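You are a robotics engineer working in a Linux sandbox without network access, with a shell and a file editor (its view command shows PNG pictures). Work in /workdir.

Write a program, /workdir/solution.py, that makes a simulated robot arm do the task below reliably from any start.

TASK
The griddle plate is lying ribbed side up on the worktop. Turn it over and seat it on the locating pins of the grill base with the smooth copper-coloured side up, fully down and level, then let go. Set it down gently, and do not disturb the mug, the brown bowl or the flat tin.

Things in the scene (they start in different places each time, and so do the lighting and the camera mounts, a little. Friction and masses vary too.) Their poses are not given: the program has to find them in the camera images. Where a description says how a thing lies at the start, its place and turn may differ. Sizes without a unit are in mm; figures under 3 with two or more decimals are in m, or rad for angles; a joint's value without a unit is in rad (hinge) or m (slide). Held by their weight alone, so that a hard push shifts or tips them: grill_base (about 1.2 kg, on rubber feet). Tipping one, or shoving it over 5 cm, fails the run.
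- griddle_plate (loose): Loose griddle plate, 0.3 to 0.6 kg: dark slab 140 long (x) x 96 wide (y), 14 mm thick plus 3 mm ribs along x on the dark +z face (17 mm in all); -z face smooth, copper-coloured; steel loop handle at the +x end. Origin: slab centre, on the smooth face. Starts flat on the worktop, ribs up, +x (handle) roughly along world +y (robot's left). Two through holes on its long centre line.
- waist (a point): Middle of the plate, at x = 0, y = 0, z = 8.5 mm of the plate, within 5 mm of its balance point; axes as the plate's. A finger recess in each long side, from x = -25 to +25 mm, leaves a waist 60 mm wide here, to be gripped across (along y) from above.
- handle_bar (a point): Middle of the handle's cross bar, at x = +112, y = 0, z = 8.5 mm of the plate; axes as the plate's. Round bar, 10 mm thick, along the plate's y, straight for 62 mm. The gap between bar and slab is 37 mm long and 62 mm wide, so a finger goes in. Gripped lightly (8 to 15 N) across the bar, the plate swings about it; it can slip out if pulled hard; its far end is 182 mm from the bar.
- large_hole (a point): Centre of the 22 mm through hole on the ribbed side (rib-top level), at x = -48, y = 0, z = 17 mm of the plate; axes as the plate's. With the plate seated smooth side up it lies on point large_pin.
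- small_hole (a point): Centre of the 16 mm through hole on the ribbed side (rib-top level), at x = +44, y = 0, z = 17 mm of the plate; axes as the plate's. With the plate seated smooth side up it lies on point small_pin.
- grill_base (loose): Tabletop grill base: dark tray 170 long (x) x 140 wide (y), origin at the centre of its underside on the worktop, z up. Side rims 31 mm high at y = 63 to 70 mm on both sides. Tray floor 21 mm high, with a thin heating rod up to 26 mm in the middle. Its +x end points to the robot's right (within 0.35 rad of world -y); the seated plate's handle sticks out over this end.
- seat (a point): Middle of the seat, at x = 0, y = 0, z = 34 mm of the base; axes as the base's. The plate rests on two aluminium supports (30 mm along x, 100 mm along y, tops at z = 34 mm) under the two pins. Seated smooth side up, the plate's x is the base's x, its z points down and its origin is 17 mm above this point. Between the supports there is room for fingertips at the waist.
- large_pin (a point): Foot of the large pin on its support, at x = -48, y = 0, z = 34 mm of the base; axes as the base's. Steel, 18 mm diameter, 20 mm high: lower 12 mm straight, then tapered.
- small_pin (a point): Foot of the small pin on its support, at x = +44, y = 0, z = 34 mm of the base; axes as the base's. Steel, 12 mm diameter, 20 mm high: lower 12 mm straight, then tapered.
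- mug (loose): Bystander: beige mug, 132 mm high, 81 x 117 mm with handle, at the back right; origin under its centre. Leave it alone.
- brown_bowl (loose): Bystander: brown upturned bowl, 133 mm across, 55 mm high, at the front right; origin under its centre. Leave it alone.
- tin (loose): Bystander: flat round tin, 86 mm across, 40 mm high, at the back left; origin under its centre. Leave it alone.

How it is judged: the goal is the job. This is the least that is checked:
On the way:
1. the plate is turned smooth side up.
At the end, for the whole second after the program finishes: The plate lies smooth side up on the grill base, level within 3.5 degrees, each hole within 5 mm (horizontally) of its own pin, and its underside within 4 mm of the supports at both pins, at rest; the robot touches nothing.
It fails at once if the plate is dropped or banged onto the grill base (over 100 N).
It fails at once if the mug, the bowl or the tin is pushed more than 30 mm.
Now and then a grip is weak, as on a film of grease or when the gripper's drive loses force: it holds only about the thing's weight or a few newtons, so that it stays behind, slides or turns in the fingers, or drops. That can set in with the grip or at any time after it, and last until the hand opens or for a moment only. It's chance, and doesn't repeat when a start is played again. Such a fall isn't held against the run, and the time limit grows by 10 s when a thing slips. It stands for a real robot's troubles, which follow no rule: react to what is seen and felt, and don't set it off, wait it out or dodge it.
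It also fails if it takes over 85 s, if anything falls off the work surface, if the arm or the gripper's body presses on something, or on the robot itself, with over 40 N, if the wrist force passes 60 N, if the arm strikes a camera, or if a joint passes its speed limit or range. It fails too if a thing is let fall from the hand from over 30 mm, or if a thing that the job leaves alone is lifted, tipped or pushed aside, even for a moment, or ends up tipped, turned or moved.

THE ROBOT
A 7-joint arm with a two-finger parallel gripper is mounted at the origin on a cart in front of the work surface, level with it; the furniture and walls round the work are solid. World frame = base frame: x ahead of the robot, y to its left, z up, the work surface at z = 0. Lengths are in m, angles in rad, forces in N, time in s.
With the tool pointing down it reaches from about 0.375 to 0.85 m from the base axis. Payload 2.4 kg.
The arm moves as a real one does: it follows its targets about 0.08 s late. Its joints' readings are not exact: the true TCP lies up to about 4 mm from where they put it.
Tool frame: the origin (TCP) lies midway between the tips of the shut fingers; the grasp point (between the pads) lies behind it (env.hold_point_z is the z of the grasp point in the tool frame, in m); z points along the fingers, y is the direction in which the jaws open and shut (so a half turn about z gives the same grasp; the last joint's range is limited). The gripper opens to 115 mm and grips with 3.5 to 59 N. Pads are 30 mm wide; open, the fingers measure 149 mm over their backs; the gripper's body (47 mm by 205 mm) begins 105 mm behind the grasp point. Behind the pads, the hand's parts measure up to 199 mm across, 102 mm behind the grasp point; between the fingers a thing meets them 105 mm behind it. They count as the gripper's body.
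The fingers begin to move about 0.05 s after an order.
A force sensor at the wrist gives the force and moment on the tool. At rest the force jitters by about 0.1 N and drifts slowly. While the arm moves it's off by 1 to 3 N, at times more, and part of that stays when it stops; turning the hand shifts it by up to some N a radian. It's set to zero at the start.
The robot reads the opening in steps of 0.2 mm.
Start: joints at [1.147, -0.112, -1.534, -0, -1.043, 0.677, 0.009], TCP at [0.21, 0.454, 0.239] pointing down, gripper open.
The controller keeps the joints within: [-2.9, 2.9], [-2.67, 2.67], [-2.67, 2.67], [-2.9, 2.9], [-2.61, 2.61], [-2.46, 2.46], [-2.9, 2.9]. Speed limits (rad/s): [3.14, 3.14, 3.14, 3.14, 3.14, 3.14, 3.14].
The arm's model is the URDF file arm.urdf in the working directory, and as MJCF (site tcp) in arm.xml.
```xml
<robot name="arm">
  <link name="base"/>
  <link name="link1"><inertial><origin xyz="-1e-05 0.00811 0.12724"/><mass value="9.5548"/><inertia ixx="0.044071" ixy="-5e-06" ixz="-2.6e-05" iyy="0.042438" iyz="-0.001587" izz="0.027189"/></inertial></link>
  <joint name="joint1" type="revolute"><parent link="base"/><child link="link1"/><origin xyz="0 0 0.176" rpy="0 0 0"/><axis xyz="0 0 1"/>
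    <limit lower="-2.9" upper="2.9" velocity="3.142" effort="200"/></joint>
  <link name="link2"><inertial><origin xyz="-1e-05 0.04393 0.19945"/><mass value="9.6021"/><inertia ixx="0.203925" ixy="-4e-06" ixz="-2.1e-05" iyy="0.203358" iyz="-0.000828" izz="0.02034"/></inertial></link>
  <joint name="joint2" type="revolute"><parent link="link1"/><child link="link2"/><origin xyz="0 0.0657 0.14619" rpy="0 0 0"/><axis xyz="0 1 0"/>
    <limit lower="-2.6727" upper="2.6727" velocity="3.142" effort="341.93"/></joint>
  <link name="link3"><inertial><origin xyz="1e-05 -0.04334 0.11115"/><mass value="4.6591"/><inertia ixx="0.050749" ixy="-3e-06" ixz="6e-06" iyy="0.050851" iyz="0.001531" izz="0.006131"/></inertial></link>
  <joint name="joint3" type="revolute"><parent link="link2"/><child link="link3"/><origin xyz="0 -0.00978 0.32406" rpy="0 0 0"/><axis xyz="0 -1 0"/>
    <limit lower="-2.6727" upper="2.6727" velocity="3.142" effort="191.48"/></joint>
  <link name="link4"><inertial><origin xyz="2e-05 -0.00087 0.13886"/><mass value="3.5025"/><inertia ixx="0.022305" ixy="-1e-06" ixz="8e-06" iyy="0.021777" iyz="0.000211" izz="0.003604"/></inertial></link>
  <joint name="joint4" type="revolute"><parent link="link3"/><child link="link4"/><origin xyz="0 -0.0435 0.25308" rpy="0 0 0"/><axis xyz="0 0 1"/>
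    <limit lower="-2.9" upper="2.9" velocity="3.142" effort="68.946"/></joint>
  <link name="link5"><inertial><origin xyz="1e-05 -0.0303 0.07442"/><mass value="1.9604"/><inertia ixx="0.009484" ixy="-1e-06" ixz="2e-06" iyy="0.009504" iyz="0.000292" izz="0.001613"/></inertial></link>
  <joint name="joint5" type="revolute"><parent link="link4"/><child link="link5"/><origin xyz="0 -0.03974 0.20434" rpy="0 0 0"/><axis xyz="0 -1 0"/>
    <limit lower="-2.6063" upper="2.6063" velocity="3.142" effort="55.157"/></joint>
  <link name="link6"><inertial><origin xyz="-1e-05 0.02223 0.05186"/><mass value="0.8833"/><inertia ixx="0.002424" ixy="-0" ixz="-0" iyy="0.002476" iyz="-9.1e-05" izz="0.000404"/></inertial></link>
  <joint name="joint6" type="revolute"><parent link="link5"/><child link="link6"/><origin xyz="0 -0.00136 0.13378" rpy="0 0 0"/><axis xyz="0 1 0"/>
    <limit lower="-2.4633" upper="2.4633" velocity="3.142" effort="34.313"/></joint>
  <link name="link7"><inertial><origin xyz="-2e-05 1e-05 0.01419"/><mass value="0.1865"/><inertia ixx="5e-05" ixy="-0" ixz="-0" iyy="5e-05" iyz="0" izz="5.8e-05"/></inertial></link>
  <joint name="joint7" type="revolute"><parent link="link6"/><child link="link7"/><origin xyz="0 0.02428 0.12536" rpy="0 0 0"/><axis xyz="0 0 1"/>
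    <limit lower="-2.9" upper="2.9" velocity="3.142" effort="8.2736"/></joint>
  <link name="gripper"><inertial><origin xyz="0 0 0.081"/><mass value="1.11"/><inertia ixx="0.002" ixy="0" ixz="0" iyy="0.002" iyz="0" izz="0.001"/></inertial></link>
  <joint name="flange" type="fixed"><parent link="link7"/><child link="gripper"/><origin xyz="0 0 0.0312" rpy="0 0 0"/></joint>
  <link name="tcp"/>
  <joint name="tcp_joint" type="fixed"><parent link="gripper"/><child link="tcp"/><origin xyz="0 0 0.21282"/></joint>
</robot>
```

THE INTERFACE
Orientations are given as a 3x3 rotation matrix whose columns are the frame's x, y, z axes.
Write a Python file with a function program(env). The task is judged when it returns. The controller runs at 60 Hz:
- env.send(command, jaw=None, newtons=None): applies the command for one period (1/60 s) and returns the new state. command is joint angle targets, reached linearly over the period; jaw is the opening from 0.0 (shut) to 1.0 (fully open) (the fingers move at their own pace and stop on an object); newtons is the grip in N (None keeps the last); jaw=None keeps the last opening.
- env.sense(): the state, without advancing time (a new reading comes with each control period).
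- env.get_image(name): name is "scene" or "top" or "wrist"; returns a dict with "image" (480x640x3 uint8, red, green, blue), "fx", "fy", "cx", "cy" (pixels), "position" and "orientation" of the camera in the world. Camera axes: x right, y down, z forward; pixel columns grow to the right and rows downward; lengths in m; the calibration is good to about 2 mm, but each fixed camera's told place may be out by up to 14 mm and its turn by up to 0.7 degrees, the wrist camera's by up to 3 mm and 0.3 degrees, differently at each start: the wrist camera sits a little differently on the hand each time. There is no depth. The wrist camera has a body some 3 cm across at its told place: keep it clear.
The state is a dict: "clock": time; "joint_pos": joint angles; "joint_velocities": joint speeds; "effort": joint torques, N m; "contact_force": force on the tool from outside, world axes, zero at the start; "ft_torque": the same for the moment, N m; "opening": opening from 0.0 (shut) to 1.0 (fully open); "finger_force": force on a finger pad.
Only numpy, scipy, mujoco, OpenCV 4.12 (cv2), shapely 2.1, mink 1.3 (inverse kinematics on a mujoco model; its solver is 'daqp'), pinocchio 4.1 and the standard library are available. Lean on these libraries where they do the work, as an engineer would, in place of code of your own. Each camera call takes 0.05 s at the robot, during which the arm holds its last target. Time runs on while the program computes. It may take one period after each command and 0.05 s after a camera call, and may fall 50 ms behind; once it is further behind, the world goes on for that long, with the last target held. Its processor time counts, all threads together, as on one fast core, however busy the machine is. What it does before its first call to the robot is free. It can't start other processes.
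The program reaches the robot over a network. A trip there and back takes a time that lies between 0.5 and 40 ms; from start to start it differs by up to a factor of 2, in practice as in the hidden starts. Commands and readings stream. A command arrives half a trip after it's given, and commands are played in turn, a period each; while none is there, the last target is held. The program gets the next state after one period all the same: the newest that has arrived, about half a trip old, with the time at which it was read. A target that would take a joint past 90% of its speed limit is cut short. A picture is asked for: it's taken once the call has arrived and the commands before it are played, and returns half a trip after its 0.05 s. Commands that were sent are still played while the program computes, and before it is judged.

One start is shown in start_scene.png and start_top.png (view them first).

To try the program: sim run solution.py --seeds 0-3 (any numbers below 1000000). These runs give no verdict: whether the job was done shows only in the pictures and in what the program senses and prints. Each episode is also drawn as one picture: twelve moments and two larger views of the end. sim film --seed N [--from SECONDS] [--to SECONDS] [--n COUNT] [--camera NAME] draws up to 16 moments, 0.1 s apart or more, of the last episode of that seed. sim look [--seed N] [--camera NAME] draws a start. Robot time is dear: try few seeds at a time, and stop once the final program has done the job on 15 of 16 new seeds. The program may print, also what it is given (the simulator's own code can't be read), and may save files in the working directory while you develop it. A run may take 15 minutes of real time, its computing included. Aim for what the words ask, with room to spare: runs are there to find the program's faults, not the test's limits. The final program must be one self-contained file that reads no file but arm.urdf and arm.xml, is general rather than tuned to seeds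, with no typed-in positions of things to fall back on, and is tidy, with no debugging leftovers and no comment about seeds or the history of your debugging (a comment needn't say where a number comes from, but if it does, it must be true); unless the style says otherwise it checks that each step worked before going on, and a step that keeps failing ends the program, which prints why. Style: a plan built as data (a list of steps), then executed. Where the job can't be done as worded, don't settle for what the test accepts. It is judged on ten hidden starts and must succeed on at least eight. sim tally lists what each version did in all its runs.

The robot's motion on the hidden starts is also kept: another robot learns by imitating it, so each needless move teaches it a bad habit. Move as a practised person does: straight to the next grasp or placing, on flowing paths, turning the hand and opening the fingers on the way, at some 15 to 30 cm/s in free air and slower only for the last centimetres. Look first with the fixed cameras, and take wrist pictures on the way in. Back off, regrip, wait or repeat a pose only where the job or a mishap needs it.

```bash
cd /workdir; ls -la; cat arm.xml; sim --help; nproc
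```

View /workdir/start_scene.png

View /workdir/start_top.png

```text
total 816
drwxr-xr-x  3 agent agent   4096 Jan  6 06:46 .
drwxr-xr-x 23 root  root    4096 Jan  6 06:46 ..
-rw-r--r--  1 agent agent   3492 Jan  1  1970 arm.urdf
-rw-r--r--  1 agent agent   2429 Jan  1  1970 arm.xml
drwxr-xr-x  2 agent agent   4096 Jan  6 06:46 pics
-rw-r--r--  1 agent agent 331767 Jan  1  1970 start_scene.png
-rw-r--r--  1 agent agent 480594 Jan  1  1970 start_top.png
<mujoco model="arm">
  <compiler angle="radian" eulerseq="XYZ"/>
  <worldbody>
    <body name="link1" pos="0 0 0.176" euler="0 0 0">
      <joint name="joint1" axis="0 0 1" range="-2.9 2.9" armature="3.41"/>
      <inertial pos="-1e-05 0.00811 0.12724" mass="9.5548" fullinertia="0.044071 0.042438 0.027189 -5e-06 -2.6e-05 -0.001587"/>
      <body name="link2" pos="0 0.0657 0.14619" euler="0 0 0">
        <joint name="joint2" axis="0 1 0" range="-2.6727 2.6727" armature="8.64"/>
        <inertial pos="-1e-05 0.04393 0.19945" mass="9.6021" fullinertia="0.203925 0.203358 0.02034 -4e-06 -2.1e-05 -0.000828"/>
        <body name="link3" pos="0 -0.00978 0.32406" euler="0 0 0">
          <joint name="joint3" axis="0 -1 0" range="-2.6727 2.6727" armature="3.05"/>
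          <inertial pos="1e-05 -0.04334 0.11115" mass="4.6591" fullinertia="0.050749 0.050851 0.006131 -3e-06 6e-06 0.001531"/>
          <body name="link4" pos="0 -0.0435 0.25308" euler="0 0 0">
            <joint name="joint4" axis="0 0 1" range="-2.9 2.9" armature="0.569"/>
            <inertial pos="2e-05 -0.00087 0.13886" mass="3.5025" fullinertia="0.022305 0.021777 0.003604 -1e-06 8e-06 0.000211"/>
            <body name="link5" pos="0 -0.03974 0.20434" euler="0 0 0">
              <joint name="joint5" axis="0 -1 0" range="-2.6063 2.6063" armature="0.381"/>
              <inertial pos="1e-05 -0.0303 0.07442" mass="1.9604" fullinertia="0.009484 0.009504 0.001613 -1e-06 2e-06 0.000292"/>
              <body name="link6" pos="0 -0.00136 0.13378" euler="0 0 0">
                <joint name="joint6" axis="0 1 0" range="-2.4633 2.4633" armature="0.202"/>
                <inertial pos="-1e-05 0.02223 0.05186" mass="0.8833" fullinertia="0.002424 0.002476 0.000404 -0 -0 -9.1e-05"/>
                <body name="link7" pos="0 0.02428 0.12536" euler="0 0 0">
                  <joint name="joint7" axis="0 0 1" range="-2.9 2.9" armature="0.0206"/>
                  <inertial pos="-2e-05 1e-05 0.01419" mass="0.1865" fullinertia="5e-05 5e-05 5.8e-05 -0 -0 0"/>
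                  <body name="gripper" pos="0 0 0.0312" euler="0 0 0">
                    <inertial pos="0 0 0.081" mass="1.11" diaginertia="0.002 0.002 0.001"/>
                    <site name="tcp" pos="0 0 0.21282"/>
                  </body>
                </body>
              </body>
            </body>
          </body>
        </body>
      </body>
    </body>
  </worldbody>
</mujoco>usage: sim [-h] {run,look,film,tally} ...

positional arguments:
  {run,look,film,tally}

options:
  -h, --help            show this help message and exit
4
```

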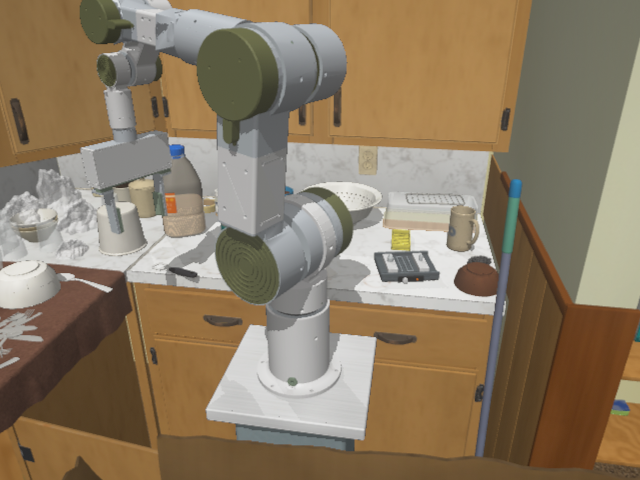

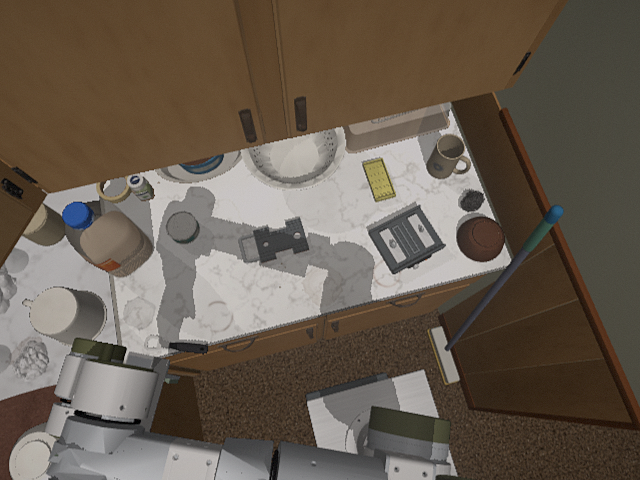

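```bash
cd /workdir; for c in run look film tally; do sim $c --help; done; ls pics; cat > probe.py <<'E'
import numpy as np, cv2, pickle, time
def program(env):
    s=env.sense(); print(s, env.hold_point_z, [a for a in dir(env) if not a.startswith('_')])
    d={}
    for n in ['scene','top','wrist']:
        im=env.get_image(n); d[n]=im
        print(n,{k:v for k,v in im.items() if k!='image'})
    d['s']=s
    pickle.dump(d,open('probe_%d.pkl'%int(time.time()*1000),'wb'))
E
sim run probe.py --seeds 0; ls . pics
```

```text
usage: sim run [-h] [--seeds SEEDS] [--film] program

positional arguments:
  program

options:
  -h, --help     show this help message and exit
  --seeds SEEDS
  --film
usage: sim look [-h] [--seed SEED] [--camera CAMERA]

options:
  -h, --help       show this help message and exit
  --seed SEED
  --camera CAMERA
usage: sim film [-h] [--seed SEED] [--from START] [--to STOP] [--n N]
                [--camera CAMERA]

options:
  -h, --help       show this help message and exit
  --seed SEED
  --from START
  --to STOP
  --n N
  --camera CAMERA
usage: sim tally [-h] [program]

positional arguments:
  program

options:
  -h, --help  show this help message and exit
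seed 0: ran (1.57 s)
  peaks (forces smoothed over 0.04 s; joint_speed as a share of its limit): {'wrist_N': 1.18, 'joint_speed': 0.01}
  printed:
    {'clock': 0.0, 'joint_pos': array([ 1.14682372e+00, -1.06652668e-01, -1.54422596e+00, -1.86758153e-05,
           -1.04535464e+00,  6.76700852e-01,  8.83666129e-03]), 'joint_velocities': array([-0.00534042,  0.01911822, -0.02609433,  0.00167555, -0.01044835,
            0.00569468,  0.00014294]), 'effort': array([ -0.05828613, -34.05609298,  39.09259724,  -3.97894094,
             2.73268207,   0.10553431,   0.06240833]), 'contact_force': array([0., 0., 0.]), 'ft_torque': array([-0.00143797, -0.00093013, -0.00216293]), 'finger_force': 0.0, 'opening': 1.0008064516129032} -0.0115 ['IKError', 'get_image', 'hold_point_z', 'send', 'sense']
    scene {'fx': 509.0659667042195, 'fy': 509.0659667042195, 'cx': 324.1107103959746, 'cy': 235.7976677389436, 'position': array([-0.87458151, -0.22035253,  0.74553336]), 'orientation': array([[ 0.13627401, -0.43927212,  0.887958  ],
           [-0.9900773 , -0.02935769,  0.13742292],
           [-0.03429766, -0.89787423, -0.43891404]])}
    top {'fx': 477.97769434440346, 'fy': 477.97769434440346, 'cx': 315.68163685901624, 'cy': 232.00212290334352, 'position': array([0.17714447, 0.13290138, 1.31353475]), 'orientation': array([[-0.23816766, -0.92532764,  0.29503376],
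           [-0.97122226,  0.22632849, -0.07418041],
           [ 0.00186663, -0.30421073, -0.95260293]])}
    wrist {'fx': 429.24213093052424, 'fy': 429.24213093052424, 'cx': 315.50579754606014, 'cy': 242.78890926840842, 'position': array([0.22272184, 0.52850418, 0.42237143]), 'orientation': array([[ 9.07826358e-01, -4.04765815e-01, -1.09617232e-01],
           [-4.19346280e-01, -8.76260160e-01, -2.37311670e-01],
           [ 2.43812887e-06,  2.61405368e-01, -9.65229109e-01]])}
1 run
.:
arm.urdf
arm.xml
pics
probe.py
probe_1799218073199.pkl
start_scene.png
start_top.png

pics:
```

```bash
cd /workdir; mkdir -p dev; mv probe_*.pkl dev/s0.pkl; sed -i 's/; print(s, env.hold.*//; /print(n/d' probe.py; for i in 1 2 3 4 5 6 7 8 9 10 11; do sim run probe.py --seeds $i >/dev/null; mv probe_*.pkl dev/s$i.pkl; done; cat > dev/ortho.py <<'E'
import numpy as np, cv2, pickle
def ortho(im,x0,x1,y0,y1,res,z=0):
    xs=np.arange(x1,x0,-res); ys=np.arange(y1,y0,-res)
    X,Y=np.meshgrid(xs,ys,indexing='ij')
    P=(np.stack([X,Y,0*X+z],-1)-im['position'])@im['orientation']
    u=im['fx']*P[...,0]/P[...,2]+im['cx']; v=im['fy']*P[...,1]/P[...,2]+im['cy']
    return cv2.remap(im['image'],u.astype('f4'),v.astype('f4'),cv2.INTER_CUBIC)
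if __name__=='__main__':
    T=[]
    for i in range(12):
        d=pickle.load(open(f'dev/s{i}.pkl','rb'))
        o=ortho(d['top'],0.3,0.9,-0.55,0.55,0.002)
        for x in np.arange(0.3,0.9,0.1): cv2.circle(o,(275,int((0.9-x)/0.002)),2,(255,0,0),-1)
        for y in np.arange(-0.5,0.55,0.1): cv2.circle(o,(int((0.55-y)/0.002),290),2,(255,0,0),-1)
        T.append(o); print(d['top']['position'],d['scene']['position'],d['s']['joint_pos'].round(2))
    cv2.imwrite('dev/o.png',np.vstack([np.hstack(T[i:i+3]) for i in range(0,12,3)])[...,::-1])
    d=pickle.load(open(f'dev/s0.pkl','rb'))
    cv2.imwrite('dev/w.png',np.hstack([d['wrist']['image'],cv2.resize(d['top']['image'][160:320,220:460],(720,480),interpolation=cv2.INTER_CUBIC)])[...,::-1])
E
python dev/ortho.py
```

View /workdir/dev/o.png

View /workdir/dev/w.png

```text
[0.17714447 0.13290138 1.31353475] [-0.87458151 -0.22035253  0.74553336] [ 1.15 -0.11 -1.54 -0.   -1.05  0.68  0.01]
[0.16702649 0.12523066 1.30269904] [-0.85494948 -0.19963091  0.74054082] [ 1.15 -0.11 -1.54 -0.   -1.05  0.68  0.01]
[0.16031155 0.11388025 1.34050601] [-0.88181004 -0.21420666  0.74619378] [ 1.15 -0.11 -1.54 -0.   -1.05  0.68  0.01]
[0.17463098 0.11395216 1.33373524] [-0.86965398 -0.20072379  0.75103691] [ 1.15 -0.11 -1.54 -0.   -1.05  0.68  0.01]
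[0.17085713 0.12227589 1.29580026] [-0.86402067 -0.19233896  0.76935364] [ 1.15 -0.11 -1.54 -0.   -1.05  0.68  0.01]
[0.14778956 0.12101094 1.32815898] [-0.86386118 -0.1876357   0.74347202] [ 1.15 -0.11 -1.54 -0.   -1.05  0.68  0.01]
[0.15203212 0.10428428 1.33477964] [-0.85497225 -0.18574244  0.76974568] [ 1.15 -0.11 -1.54 -0.   -1.05  0.68  0.01]
[0.1663352  0.1299283  1.30149153] [-0.89065272 -0.20707901  0.73745468] [ 1.15 -0.11 -1.54 -0.   -1.05  0.68  0.01]
[0.14648442 0.12364735 1.3278679 ] [-0.88485038 -0.19610491  0.76033345] [ 1.15 -0.11 -1.54 -0.   -1.05  0.68  0.01]
[0.15045565 0.12068597 1.3304946 ] [-0.88293894 -0.18383201  0.74231224] [ 1.15 -0.11 -1.54  0.   -1.05  0.68  0.01]
[0.16100785 0.11251611 1.33469469] [-0.88785266 -0.19194344  0.74227557] [ 1.15 -0.11 -1.54 -0.   -1.05  0.68  0.01]
[0.14434483 0.11937096 1.30390547] [-0.88873647 -0.19447197  0.76035426] [ 1.15 -0.11 -1.54 -0.   -1.05  0.68  0.01]
```

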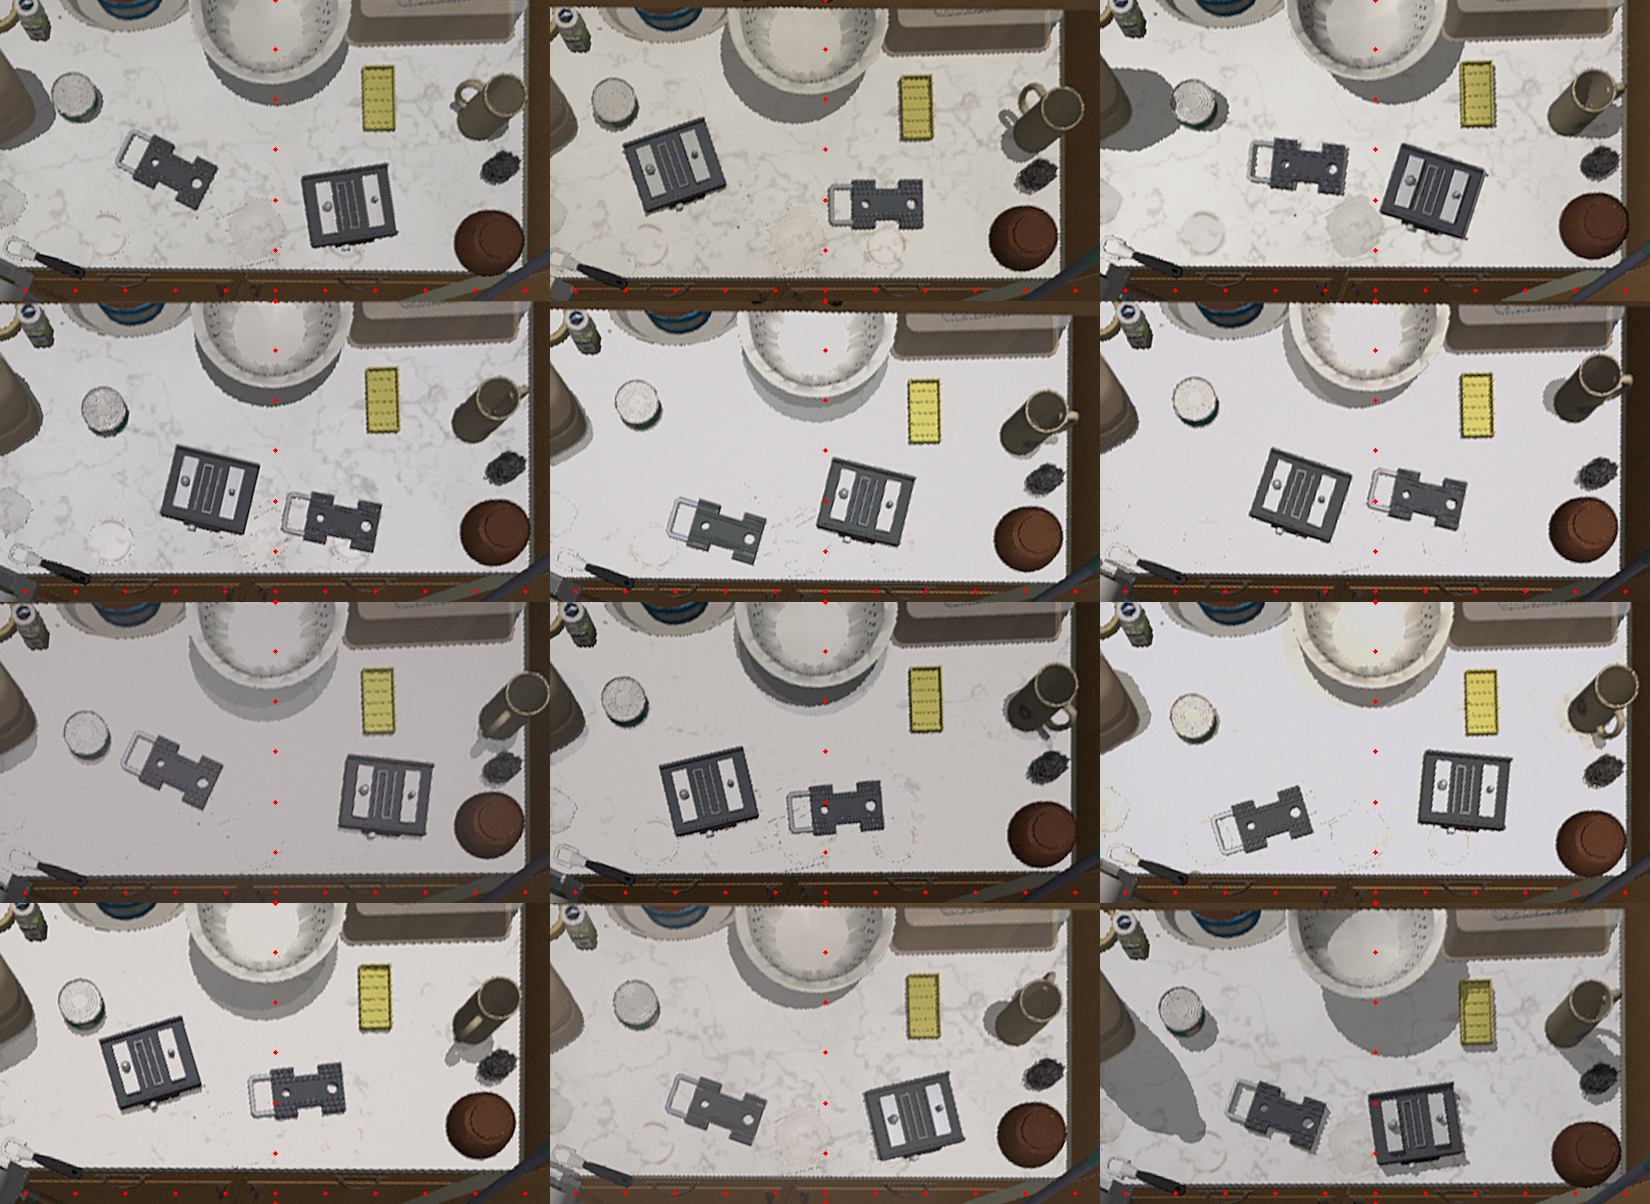

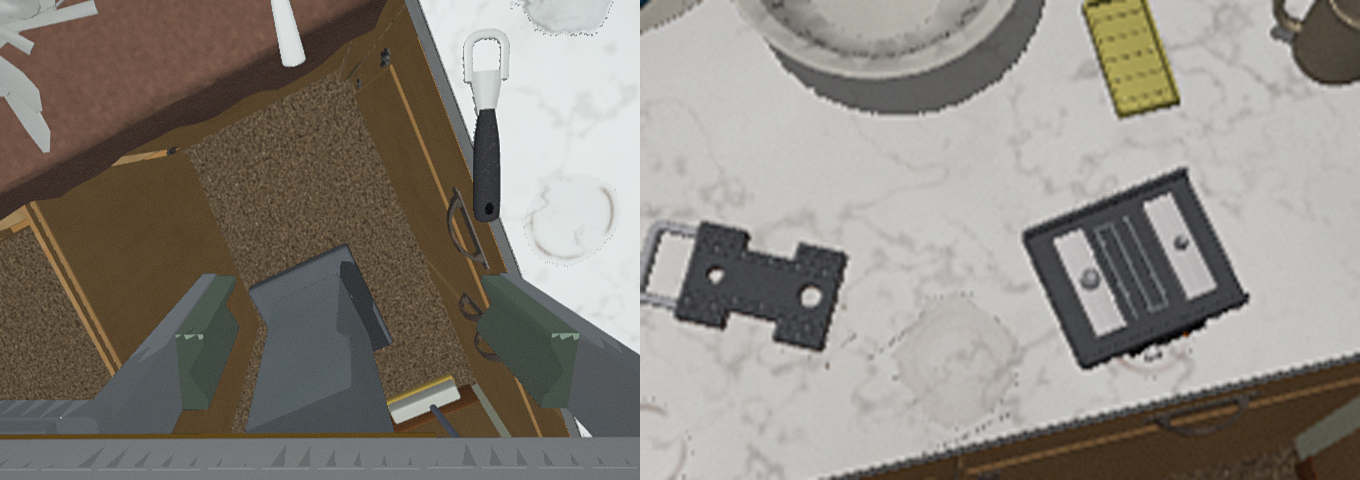

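```bash
cd /workdir; python -c "
import pickle,cv2,numpy as np
d=pickle.load(open('dev/s0.pkl','rb'))
cv2.imwrite('dev/w.png',cv2.resize(np.hstack([d['scene']['image'],d['top']['image']]),None,fx=1.5,fy=1.5,interpolation=cv2.INTER_CUBIC)[...,::-1])
import mujoco
m=mujoco.MjModel.from_xml_path('arm.xml');D=mujoco.MjData(m);D.qpos[:]=d['s']['joint_pos'];mujoco.mj_kinematics(m,D)
R=D.site_xmat[0].reshape(3,3);p=D.site_xpos[0];print(p,R)
for i in range(12):
  w=pickle.load(open(f'dev/s{i}.pkl','rb'))['wrist'];print(R.T@(w['position']-p),w['fx'],(R.T@w['orientation'])[:,2])
print(R.T@w['orientation'])
"
```

View /workdir/dev/w.png

```text
[0.20727966 0.4485305  0.23005327] [[-4.19358331e-01 -9.07790610e-01 -7.40255512e-03]
 [-9.07641644e-01  4.19423624e-01 -1.64459481e-02]
 [ 1.80342838e-02 -1.77878056e-04 -9.99837353e-01]]
[-0.07559493  0.01949038 -0.19371644] 429.24213093052424 [2.43955639e-01 1.47066589e-04 9.69786381e-01]
[-0.07559456  0.01948679 -0.19371718] 429.24213093052424 [2.43955639e-01 1.47066589e-04 9.69786381e-01]
[-0.07571444  0.01947891 -0.19418808] 429.24213093052424 [2.42988890e-01 8.68998120e-05 9.70029067e-01]
[-0.07559409  0.01948806 -0.19371687] 429.24213093052424 [2.43955639e-01 1.47066589e-04 9.69786381e-01]
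[-0.07559465  0.01948671 -0.19371721] 429.24213093052424 [2.43955639e-01 1.47066589e-04 9.69786381e-01]
[-0.07559532  0.01948466 -0.1937177 ] 429.24213093052424 [2.43955639e-01 1.47066589e-04 9.69786381e-01]
[-0.0757133   0.01948389 -0.19418694] 429.24213093052424 [2.42988890e-01 8.68998120e-05 9.70029067e-01]
[-0.07559286  0.01948432 -0.19371758] 429.24213093052424 [2.43955639e-01 1.47066589e-04 9.69786381e-01]
[-0.0756794   0.01947522 -0.19405823] 429.24213093052424 [2.43258967e-01 1.00865704e-04 9.69961373e-01]
[-0.07568481  0.01947742 -0.19405817] 429.24213093052424 [2.43258967e-01 1.00865704e-04 9.69961373e-01]
[-0.075596    0.01948839 -0.19371695] 429.24213093052424 [2.43955639e-01 1.47066589e-04 9.69786381e-01]
[-0.07563902  0.0194747  -0.19389779] 429.24213093052424 [2.43590045e-01 1.21631186e-04 9.69878279e-01]
[[-8.94057479e-05  9.69878282e-01  2.43590045e-01]
 [-9.99999985e-01 -1.22730754e-04  1.21631186e-04]
 [ 1.47863435e-04 -2.43590030e-01  9.69878279e-01]]
```

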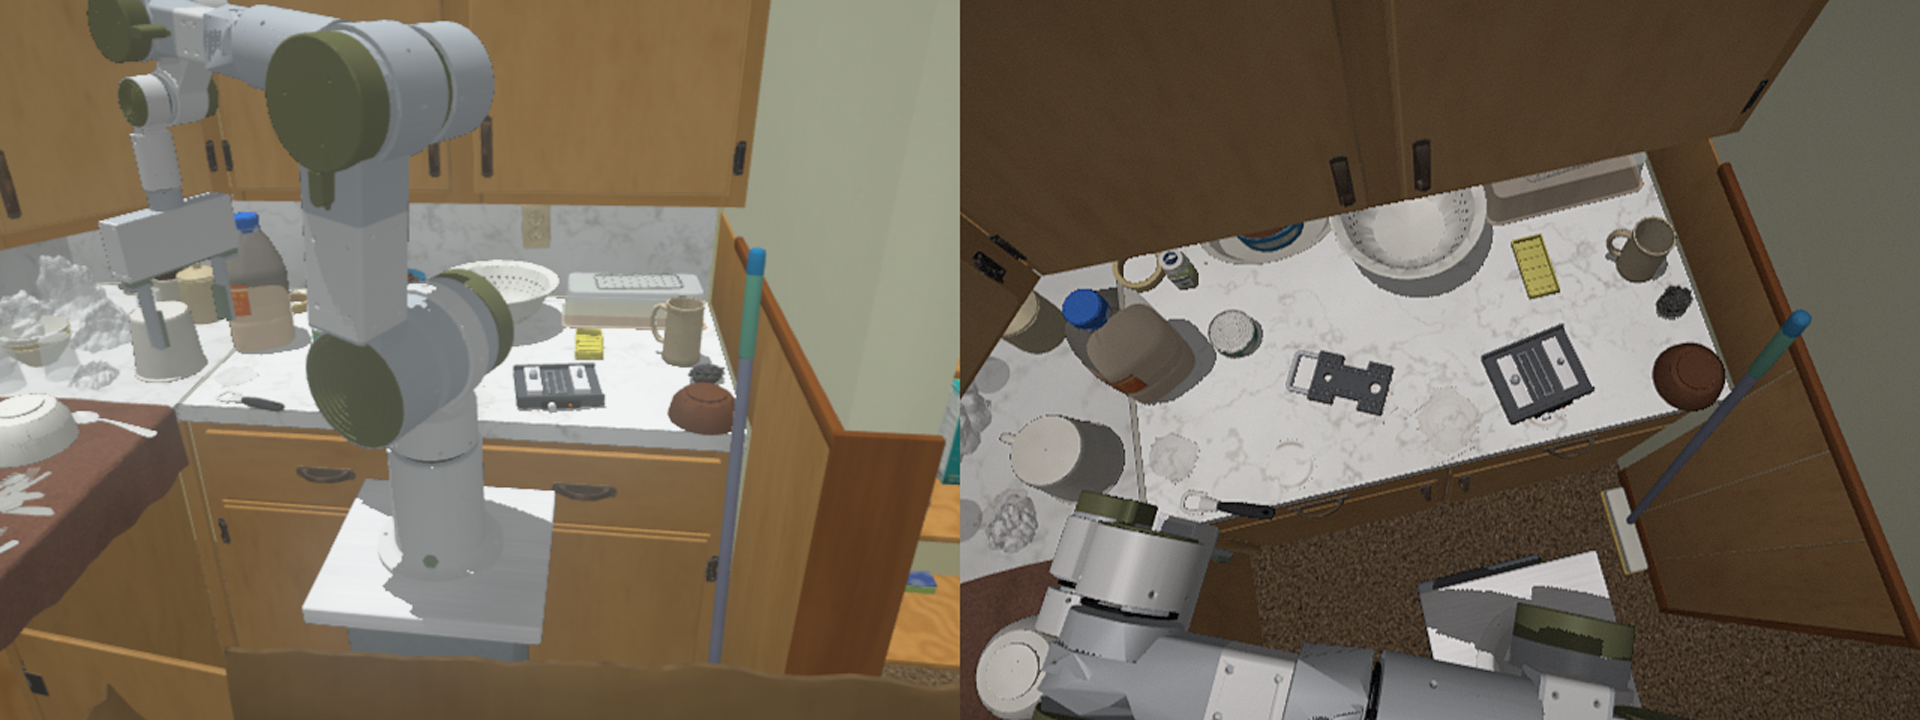

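```bash
cd /workdir; python -c "
import pickle,cv2,numpy as np
d=pickle.load(open('dev/s0.pkl','rb'))
def tri(a,b):
  A=0;B=0
  for n,(u,v) in (('scene',a),('top',(b[0]-960,b[1]))):
    c=d[n];r=c['orientation']@[(u/1.5-c['cx'])/c['fx'],(v/1.5-c['cy'])/c['fy'],1];r/=np.linalg.norm(r);M=np.eye(3)-np.outer(r,r);A=A+M;B=B+M@c['position']
  print(np.linalg.solve(A,B).round(3))
tri((745,207),(1741,130));tri((487,178),(1423,188));tri((246,216),(1084,305));tri((757,252),(1798,318));tri((505,283),(1412,272));tri((168,312),(1050,452));tri((738,243),(1725,170))
"
```

```text
[ 0.733 -0.524  0.306]
[0.716 0.013 0.371]
[0.686 0.549 0.296]
[ 0.403 -0.486  0.317]
[0.698 0.01  0.136]
[0.521 0.69  0.133]
[ 0.702 -0.512  0.239]
```

```bash
cd /workdir; cat > dev/coarse.py <<'E'
import numpy as np, cv2, pickle, sys, time
sys.path.insert(0,'dev')
from ortho import ortho
RES=0.003
def tmpl(kind,yaw):
    g=np.arange(46,-47,-1)*RES; X,Y=np.meshgrid(g,g,indexing='ij')
    x=X*np.cos(yaw)+Y*np.sin(yaw); y=-X*np.sin(yaw)+Y*np.cos(yaw); ax,ay=abs(x),abs(y)
    if kind=='plate':
        reg=(ax<.082)&(ay<.06)
        dark=(ax<.07)&(ay<.048)&~((ax<.025)&(ay>.03))&(np.hypot(x+.048,y)>.01)&(np.hypot(x-.044,y)>.007)
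    else:
        reg=(ax<.097)&(ay<.082)
        dark=(ax<.085)&(ay<.07)&~((ay<.05)&((abs(x+.048)<.015)|(abs(x-.044)<.015)))
    t=np.where(dark,-1/dark.sum(),0)+np.where(reg&~dark,1/(reg&~dark).sum(),0)
    return t.astype('f4')
def find(im,kind,yaws,z):
    o=ortho(im,0.25,0.85,-0.52,0.56,RES,z).astype('f4').max(2)
    o=np.clip(o/np.percentile(o,70),0,.7)
    best=(-1,)
    for a in yaws:
        r=cv2.filter2D(o,-1,tmpl(kind,a)); _,m,_,(j,i)=cv2.minMaxLoc(r)
        best=max(best,(m,0.85-i*RES,0.56-j*RES,a))
    return np.array(best)
if __name__=='__main__':
  for i in range(12):
    d=pickle.load(open(f'dev/s{i}.pkl','rb'));t=time.time()
    print(i,find(d['top'],'plate',np.pi/2+np.arange(-.7,.71,.07),.01).round(3),find(d['top'],'base',-np.pi/2+np.arange(-.42,.43,.07),.025).round(3),round(time.time()-t,3))
E
python dev/coarse.py
cat > exp1.py <<'E'
import numpy as np, cv2, pickle, sys, mujoco, mink
from scipy.spatial.transform import Rotation as Ro, Slerp
E
sed -n '/^def ortho/,/return cv2/p' dev/ortho.py >> exp1.py; sed -n '/^RES/,/return np.array(best/p' dev/coarse.py >> exp1.py
cat >> exp1.py <<'E'
m=mujoco.MjModel.from_xml_path('arm.xml')
def down(a): 
    c,s=np.cos(a),np.sin(a); return np.array([[c,s,0],[s,-c,0],[0,0,-1.]])
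def program(env):
    q=env.sense()['joint_pos']; cfg=mink.Configuration(m); cfg.update(q)
    ft=mink.FrameTask('tcp','site',1.,.5); pt=mink.PostureTask(m,1e-3); pt.set_target(q)
    top=env.get_image('top'); P=find(top,'plate',np.pi/2+np.arange(-.7,.71,.07),.01); B=find(top,'base',-np.pi/2+np.arange(-.42,.43,.07),.025)
    out=[]
    def go(p,R,T,jaw=None):
        t=cfg.get_transform_frame_to_world('tcp','site'); p0=t.translation(); sl=Slerp([0,1],Ro.from_matrix([t.rotation().as_matrix(),R]))
        for s in np.r_[np.linspace(0,1,int(T*60)),np.ones(20)]:
            s=s**3*(10-15*s+6*s*s); s=min(s,1)
            ft.set_target(mink.SE3.from_rotation_and_translation(mink.SO3.from_matrix(sl(s).as_matrix()),p0+s*(p-p0)))
            for _ in range(2): cfg.integrate_inplace(mink.solve_ik(cfg,[ft,pt],1.,'daqp',1e-6,limits=[]),1.)
            st=env.send(cfg.q,jaw)
        print(cfg.q.round(2),(st['joint_pos']-cfg.q).round(4),st['contact_force'].round(1),st['opening'])
        out.append((env.get_image('wrist'),st))
    u=np.array([np.cos(P[3]),np.sin(P[3]),0]); c=np.array([P[1],P[2],0])
    go(c+.112*u+[0,0,.14],down(P[3]+np.pi/2),2,.25)
    go(c+.112*u+[0,0,.07],down(P[3]+np.pi/2),1,.25)
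    go(c+[0,0,.09],down(P[3]+np.pi),2,.75)
    go(np.array([B[1],B[2],.13]),down(B[3]),2,.52)
    go(np.array([B[1],B[2],.08]),down(B[3]),1,.0)
    pickle.dump((out,top,P,B),open('dev/e1.pkl','wb'))
    cv2.imwrite('dev/w.png',np.vstack([np.hstack([o[0]['image'] for o in out[:3]]),np.hstack([o[0]['image'] for o in out[3:]]+[env.get_image('scene')['image']])])[...,::-1])
E
sim run exp1.py --seeds 0
```

View /workdir/dev/w.png

```text
0 [0.309 0.553 0.2   1.081] [ 0.27   0.484 -0.145 -1.431] 1.052
1 [ 0.302  0.49  -0.121  1.571] [ 0.257  0.562  0.299 -1.221] 0.968
2 [0.294 0.565 0.134 1.431] [ 0.285  0.511 -0.109 -1.851] 1.061
3 [ 0.315  0.457 -0.133  1.361] [ 0.277  0.517  0.131 -1.781] 1.038
4 [0.295 0.436 0.197 1.291] [ 0.249  0.49  -0.076 -1.781] 1.032
5 [ 0.309  0.502 -0.103  1.361] [ 0.271  0.505  0.149 -1.921] 1.031
6 [0.212 0.556 0.188 1.151] [ 0.176  0.508 -0.217 -1.711] 1.01
7 [ 0.313  0.487 -0.04   1.641] [ 0.278  0.514  0.23  -1.361] 1.037
8 [0.318 0.463 0.206 1.851] [ 0.259  0.517 -0.175 -1.641] 1.006
9 [ 0.294  0.52  -0.064  1.711] [ 0.245  0.574  0.248 -1.291] 1.021
10 [0.253 0.481 0.2   1.221] [ 0.216  0.469 -0.175 -1.361] 1.018
11 [0.292 0.472 0.179 1.221] [ 0.281  0.454 -0.079 -1.431] 1.026
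seed 0: ran (11.9 s, 0.28 s of it while the program computed)
  peaks (forces smoothed over 0.04 s; joint_speed as a share of its limit): {'wrist_N': 1.59, 'joint_speed': 0.5}
  printed:
    [ 0.46  0.41 -1.19  0.   -0.8   0.74  0.95] [ 0.0001  0.0012 -0.0007 -0.0005 -0.0006 -0.0004  0.    ] [ 2.1 -3.6 -0.4] 0.2506763787721124
    [ 0.46  0.45 -1.27  0.   -0.77  0.65  0.95] [-0.      0.      0.0004 -0.0006  0.0003 -0.0001  0.    ] [ 2.  -3.6  0.2] 0.2506763787721124
    [ 0.35  0.2  -1.52 -0.   -0.86  0.56 -0.73] [ 0.0002  0.0004 -0.      0.0001  0.0006 -0.0001  0.    ] [ 0.1  0.1 -0.7] 0.7501300728407908
    [-0.28 -0.06 -1.7  -0.   -0.97  0.53 -1.99] [-0.0001 -0.0012 -0.0008  0.0001 -0.0003 -0.0006 -0.0001] [-2.1 -0.2 -0.4] 0.5203433922996878
    [-0.28 -0.02 -1.76 -0.   -0.93  0.47 -1.99] [-0.      0.0001  0.0004  0.0001  0.0002 -0.0001 -0.0001] [-1.8 -0.3 -0.4] 0.003798126951092612
seed 0 drawn, picture: /workdir/pics/film_13_0.png
1 run
```

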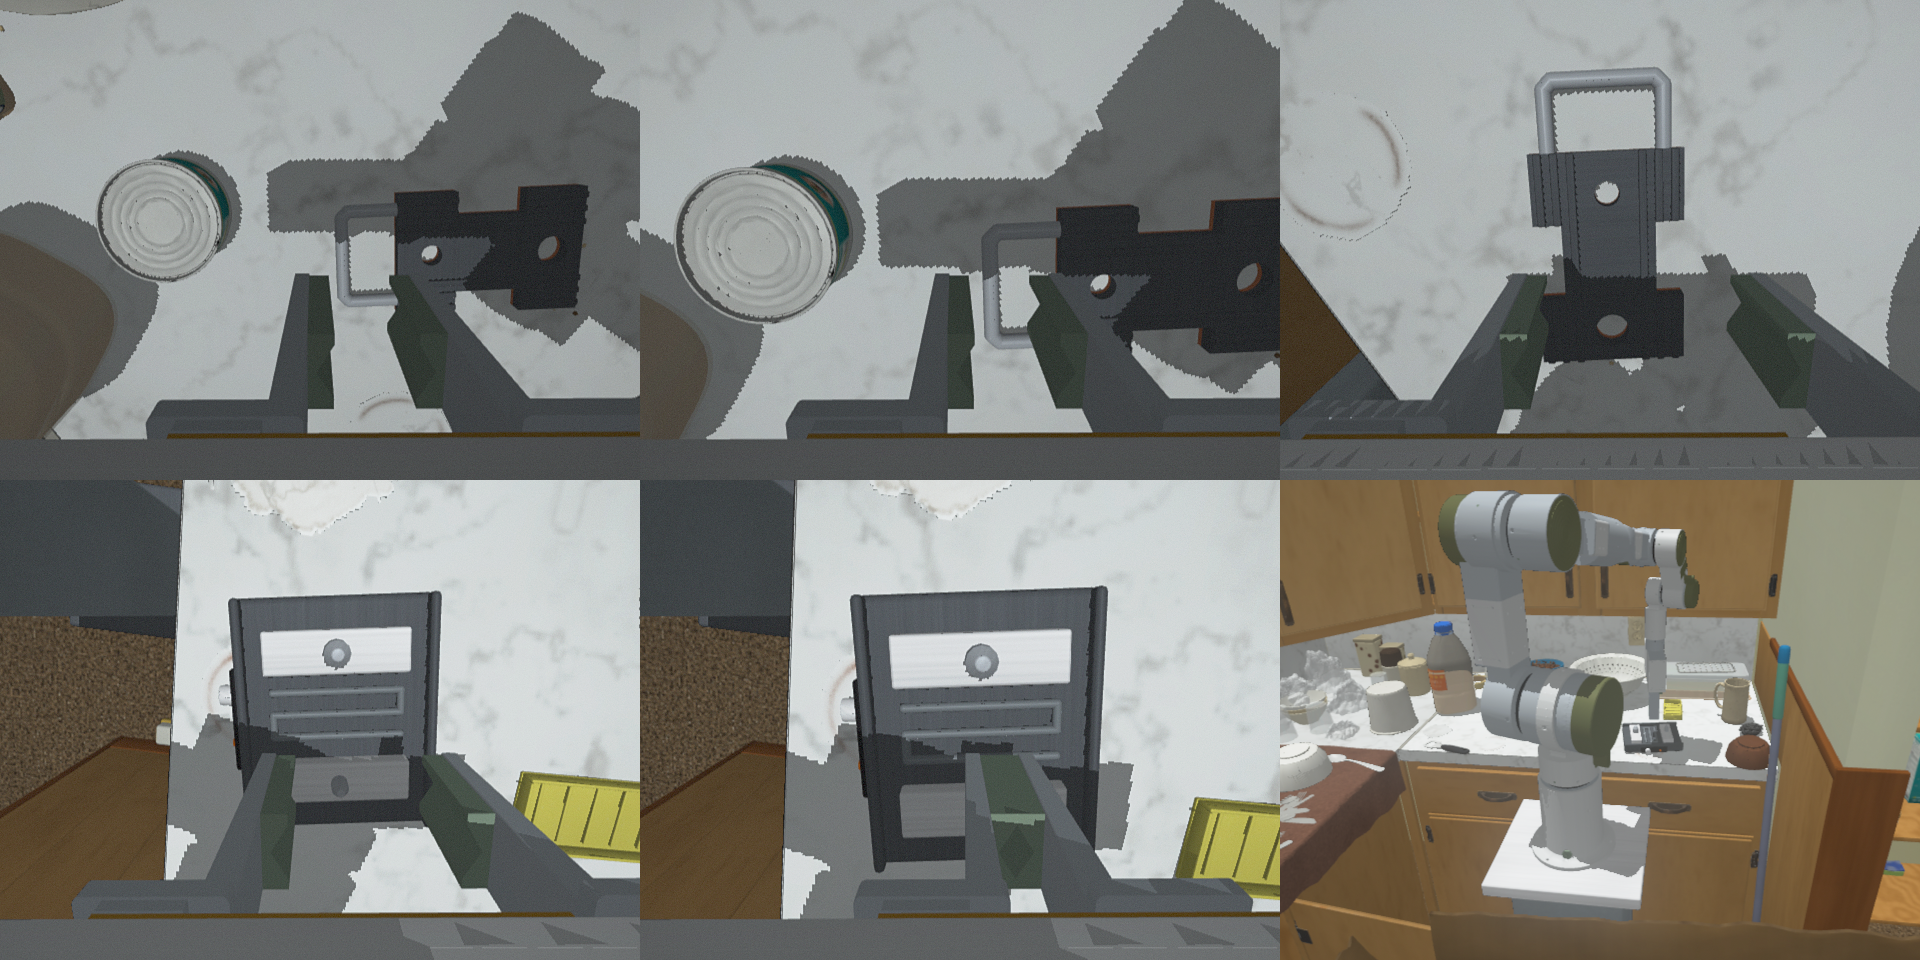

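```bash
cd /workdir; python -c "
import pickle,cv2,numpy as np
o=pickle.load(open('dev/e1.pkl','rb'))[0]
a=o[2][0]['image'][250:440,400:600];b=o[4][0]['image'][250:440,280:480];c=o[2][0]['image'][250:440,140:340]
cv2.imwrite('dev/w.png',cv2.resize((255*(np.hstack([c,a,b])/255)**.6).astype('u1'),None,fx=3,fy=3,interpolation=cv2.INTER_CUBIC)[...,::-1])
"; sim film --seed 0 --from 8 --to 11 --n 2 --camera top
```

View /workdir/dev/w.png

View /workdir/pics/film_13_0.png

```text
picture: /workdir/pics/part_0_0.png
```

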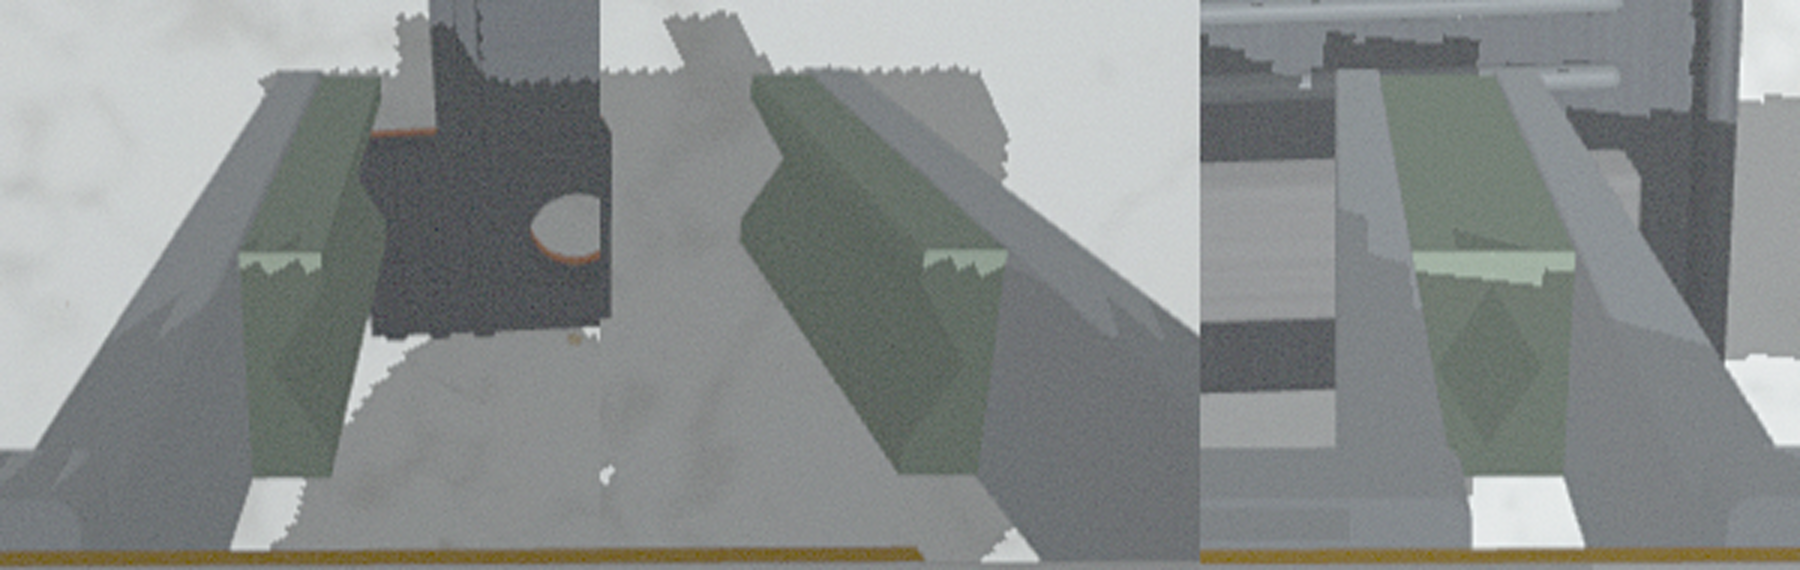

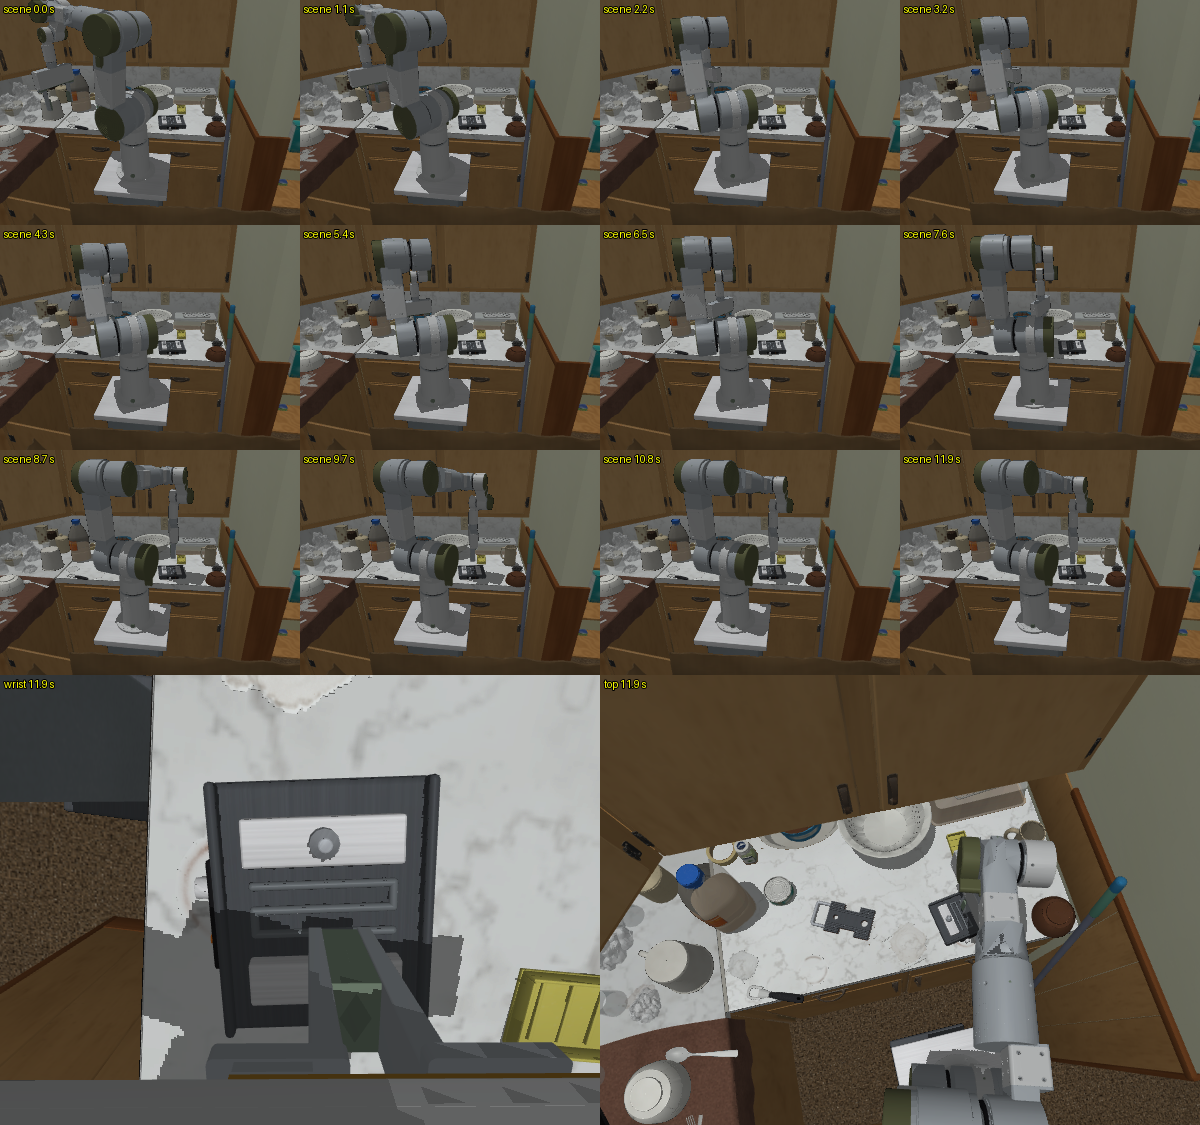

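```bash
cd /workdir; python -c "
import pickle,cv2,numpy as np
o=pickle.load(open('dev/e1.pkl','rb'))[0]
a=o[4][0]['image'][90:410,190:490];b=o[2][0]['image'][55:375,180:480]
cv2.imwrite('dev/w.png',cv2.resize((255*(np.hstack([a,b])/255)**.7).astype('u1'),None,fx=3,fy=3,interpolation=cv2.INTER_CUBIC)[...,::-1])
c=o[4][0]
import mujoco
m=mujoco.MjModel.from_xml_path('arm.xml');D=mujoco.MjData(m);D.qpos[:]=o[4][1]['joint_pos'];mujoco.mj_kinematics(m,D)
R=D.site_xmat[0].reshape(3,3);p=D.site_xpos[0]
cp=R.T@(c['position']-p);cR=R.T@c['orientation'];print(cp)
for u,v in [(325,274),(368,274),(325,320),(380,350),(440,400),(210,410),(560,410),(320,436)]:
  r=cR@[(u-c['cx'])/c['fx'],(v-c['cy'])/c['fy'],1]; print(u,v,(cp+r*(-.015-cp[0])/r[0]).round(4),(cp+r*(.015-cp[0])/r[0]).round(4))
"
```

View /workdir/dev/w.png

```text
[-0.07568501  0.01955357 -0.19401381]
325 274 [-0.015   0.0153 -0.0099] [0.015  0.0132 0.0812]
368 274 [-0.015  -0.004  -0.0098] [ 0.015  -0.0157  0.0812]
325 320 [-0.015   0.0164 -0.0595] [0.015  0.0148 0.0071]
380 350 [-0.015   0.0008 -0.0804] [ 0.015  -0.0085 -0.0242]
440 400 [-0.015  -0.0098 -0.1047] [ 0.015  -0.0244 -0.0605]
210 410 [-0.015   0.0436 -0.1085] [ 0.015   0.0555 -0.0662]
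560 410 [-0.015  -0.0361 -0.1085] [ 0.015  -0.0636 -0.0662]
320 436 [-0.015   0.0186 -0.1172] [ 0.015   0.0182 -0.0792]
```

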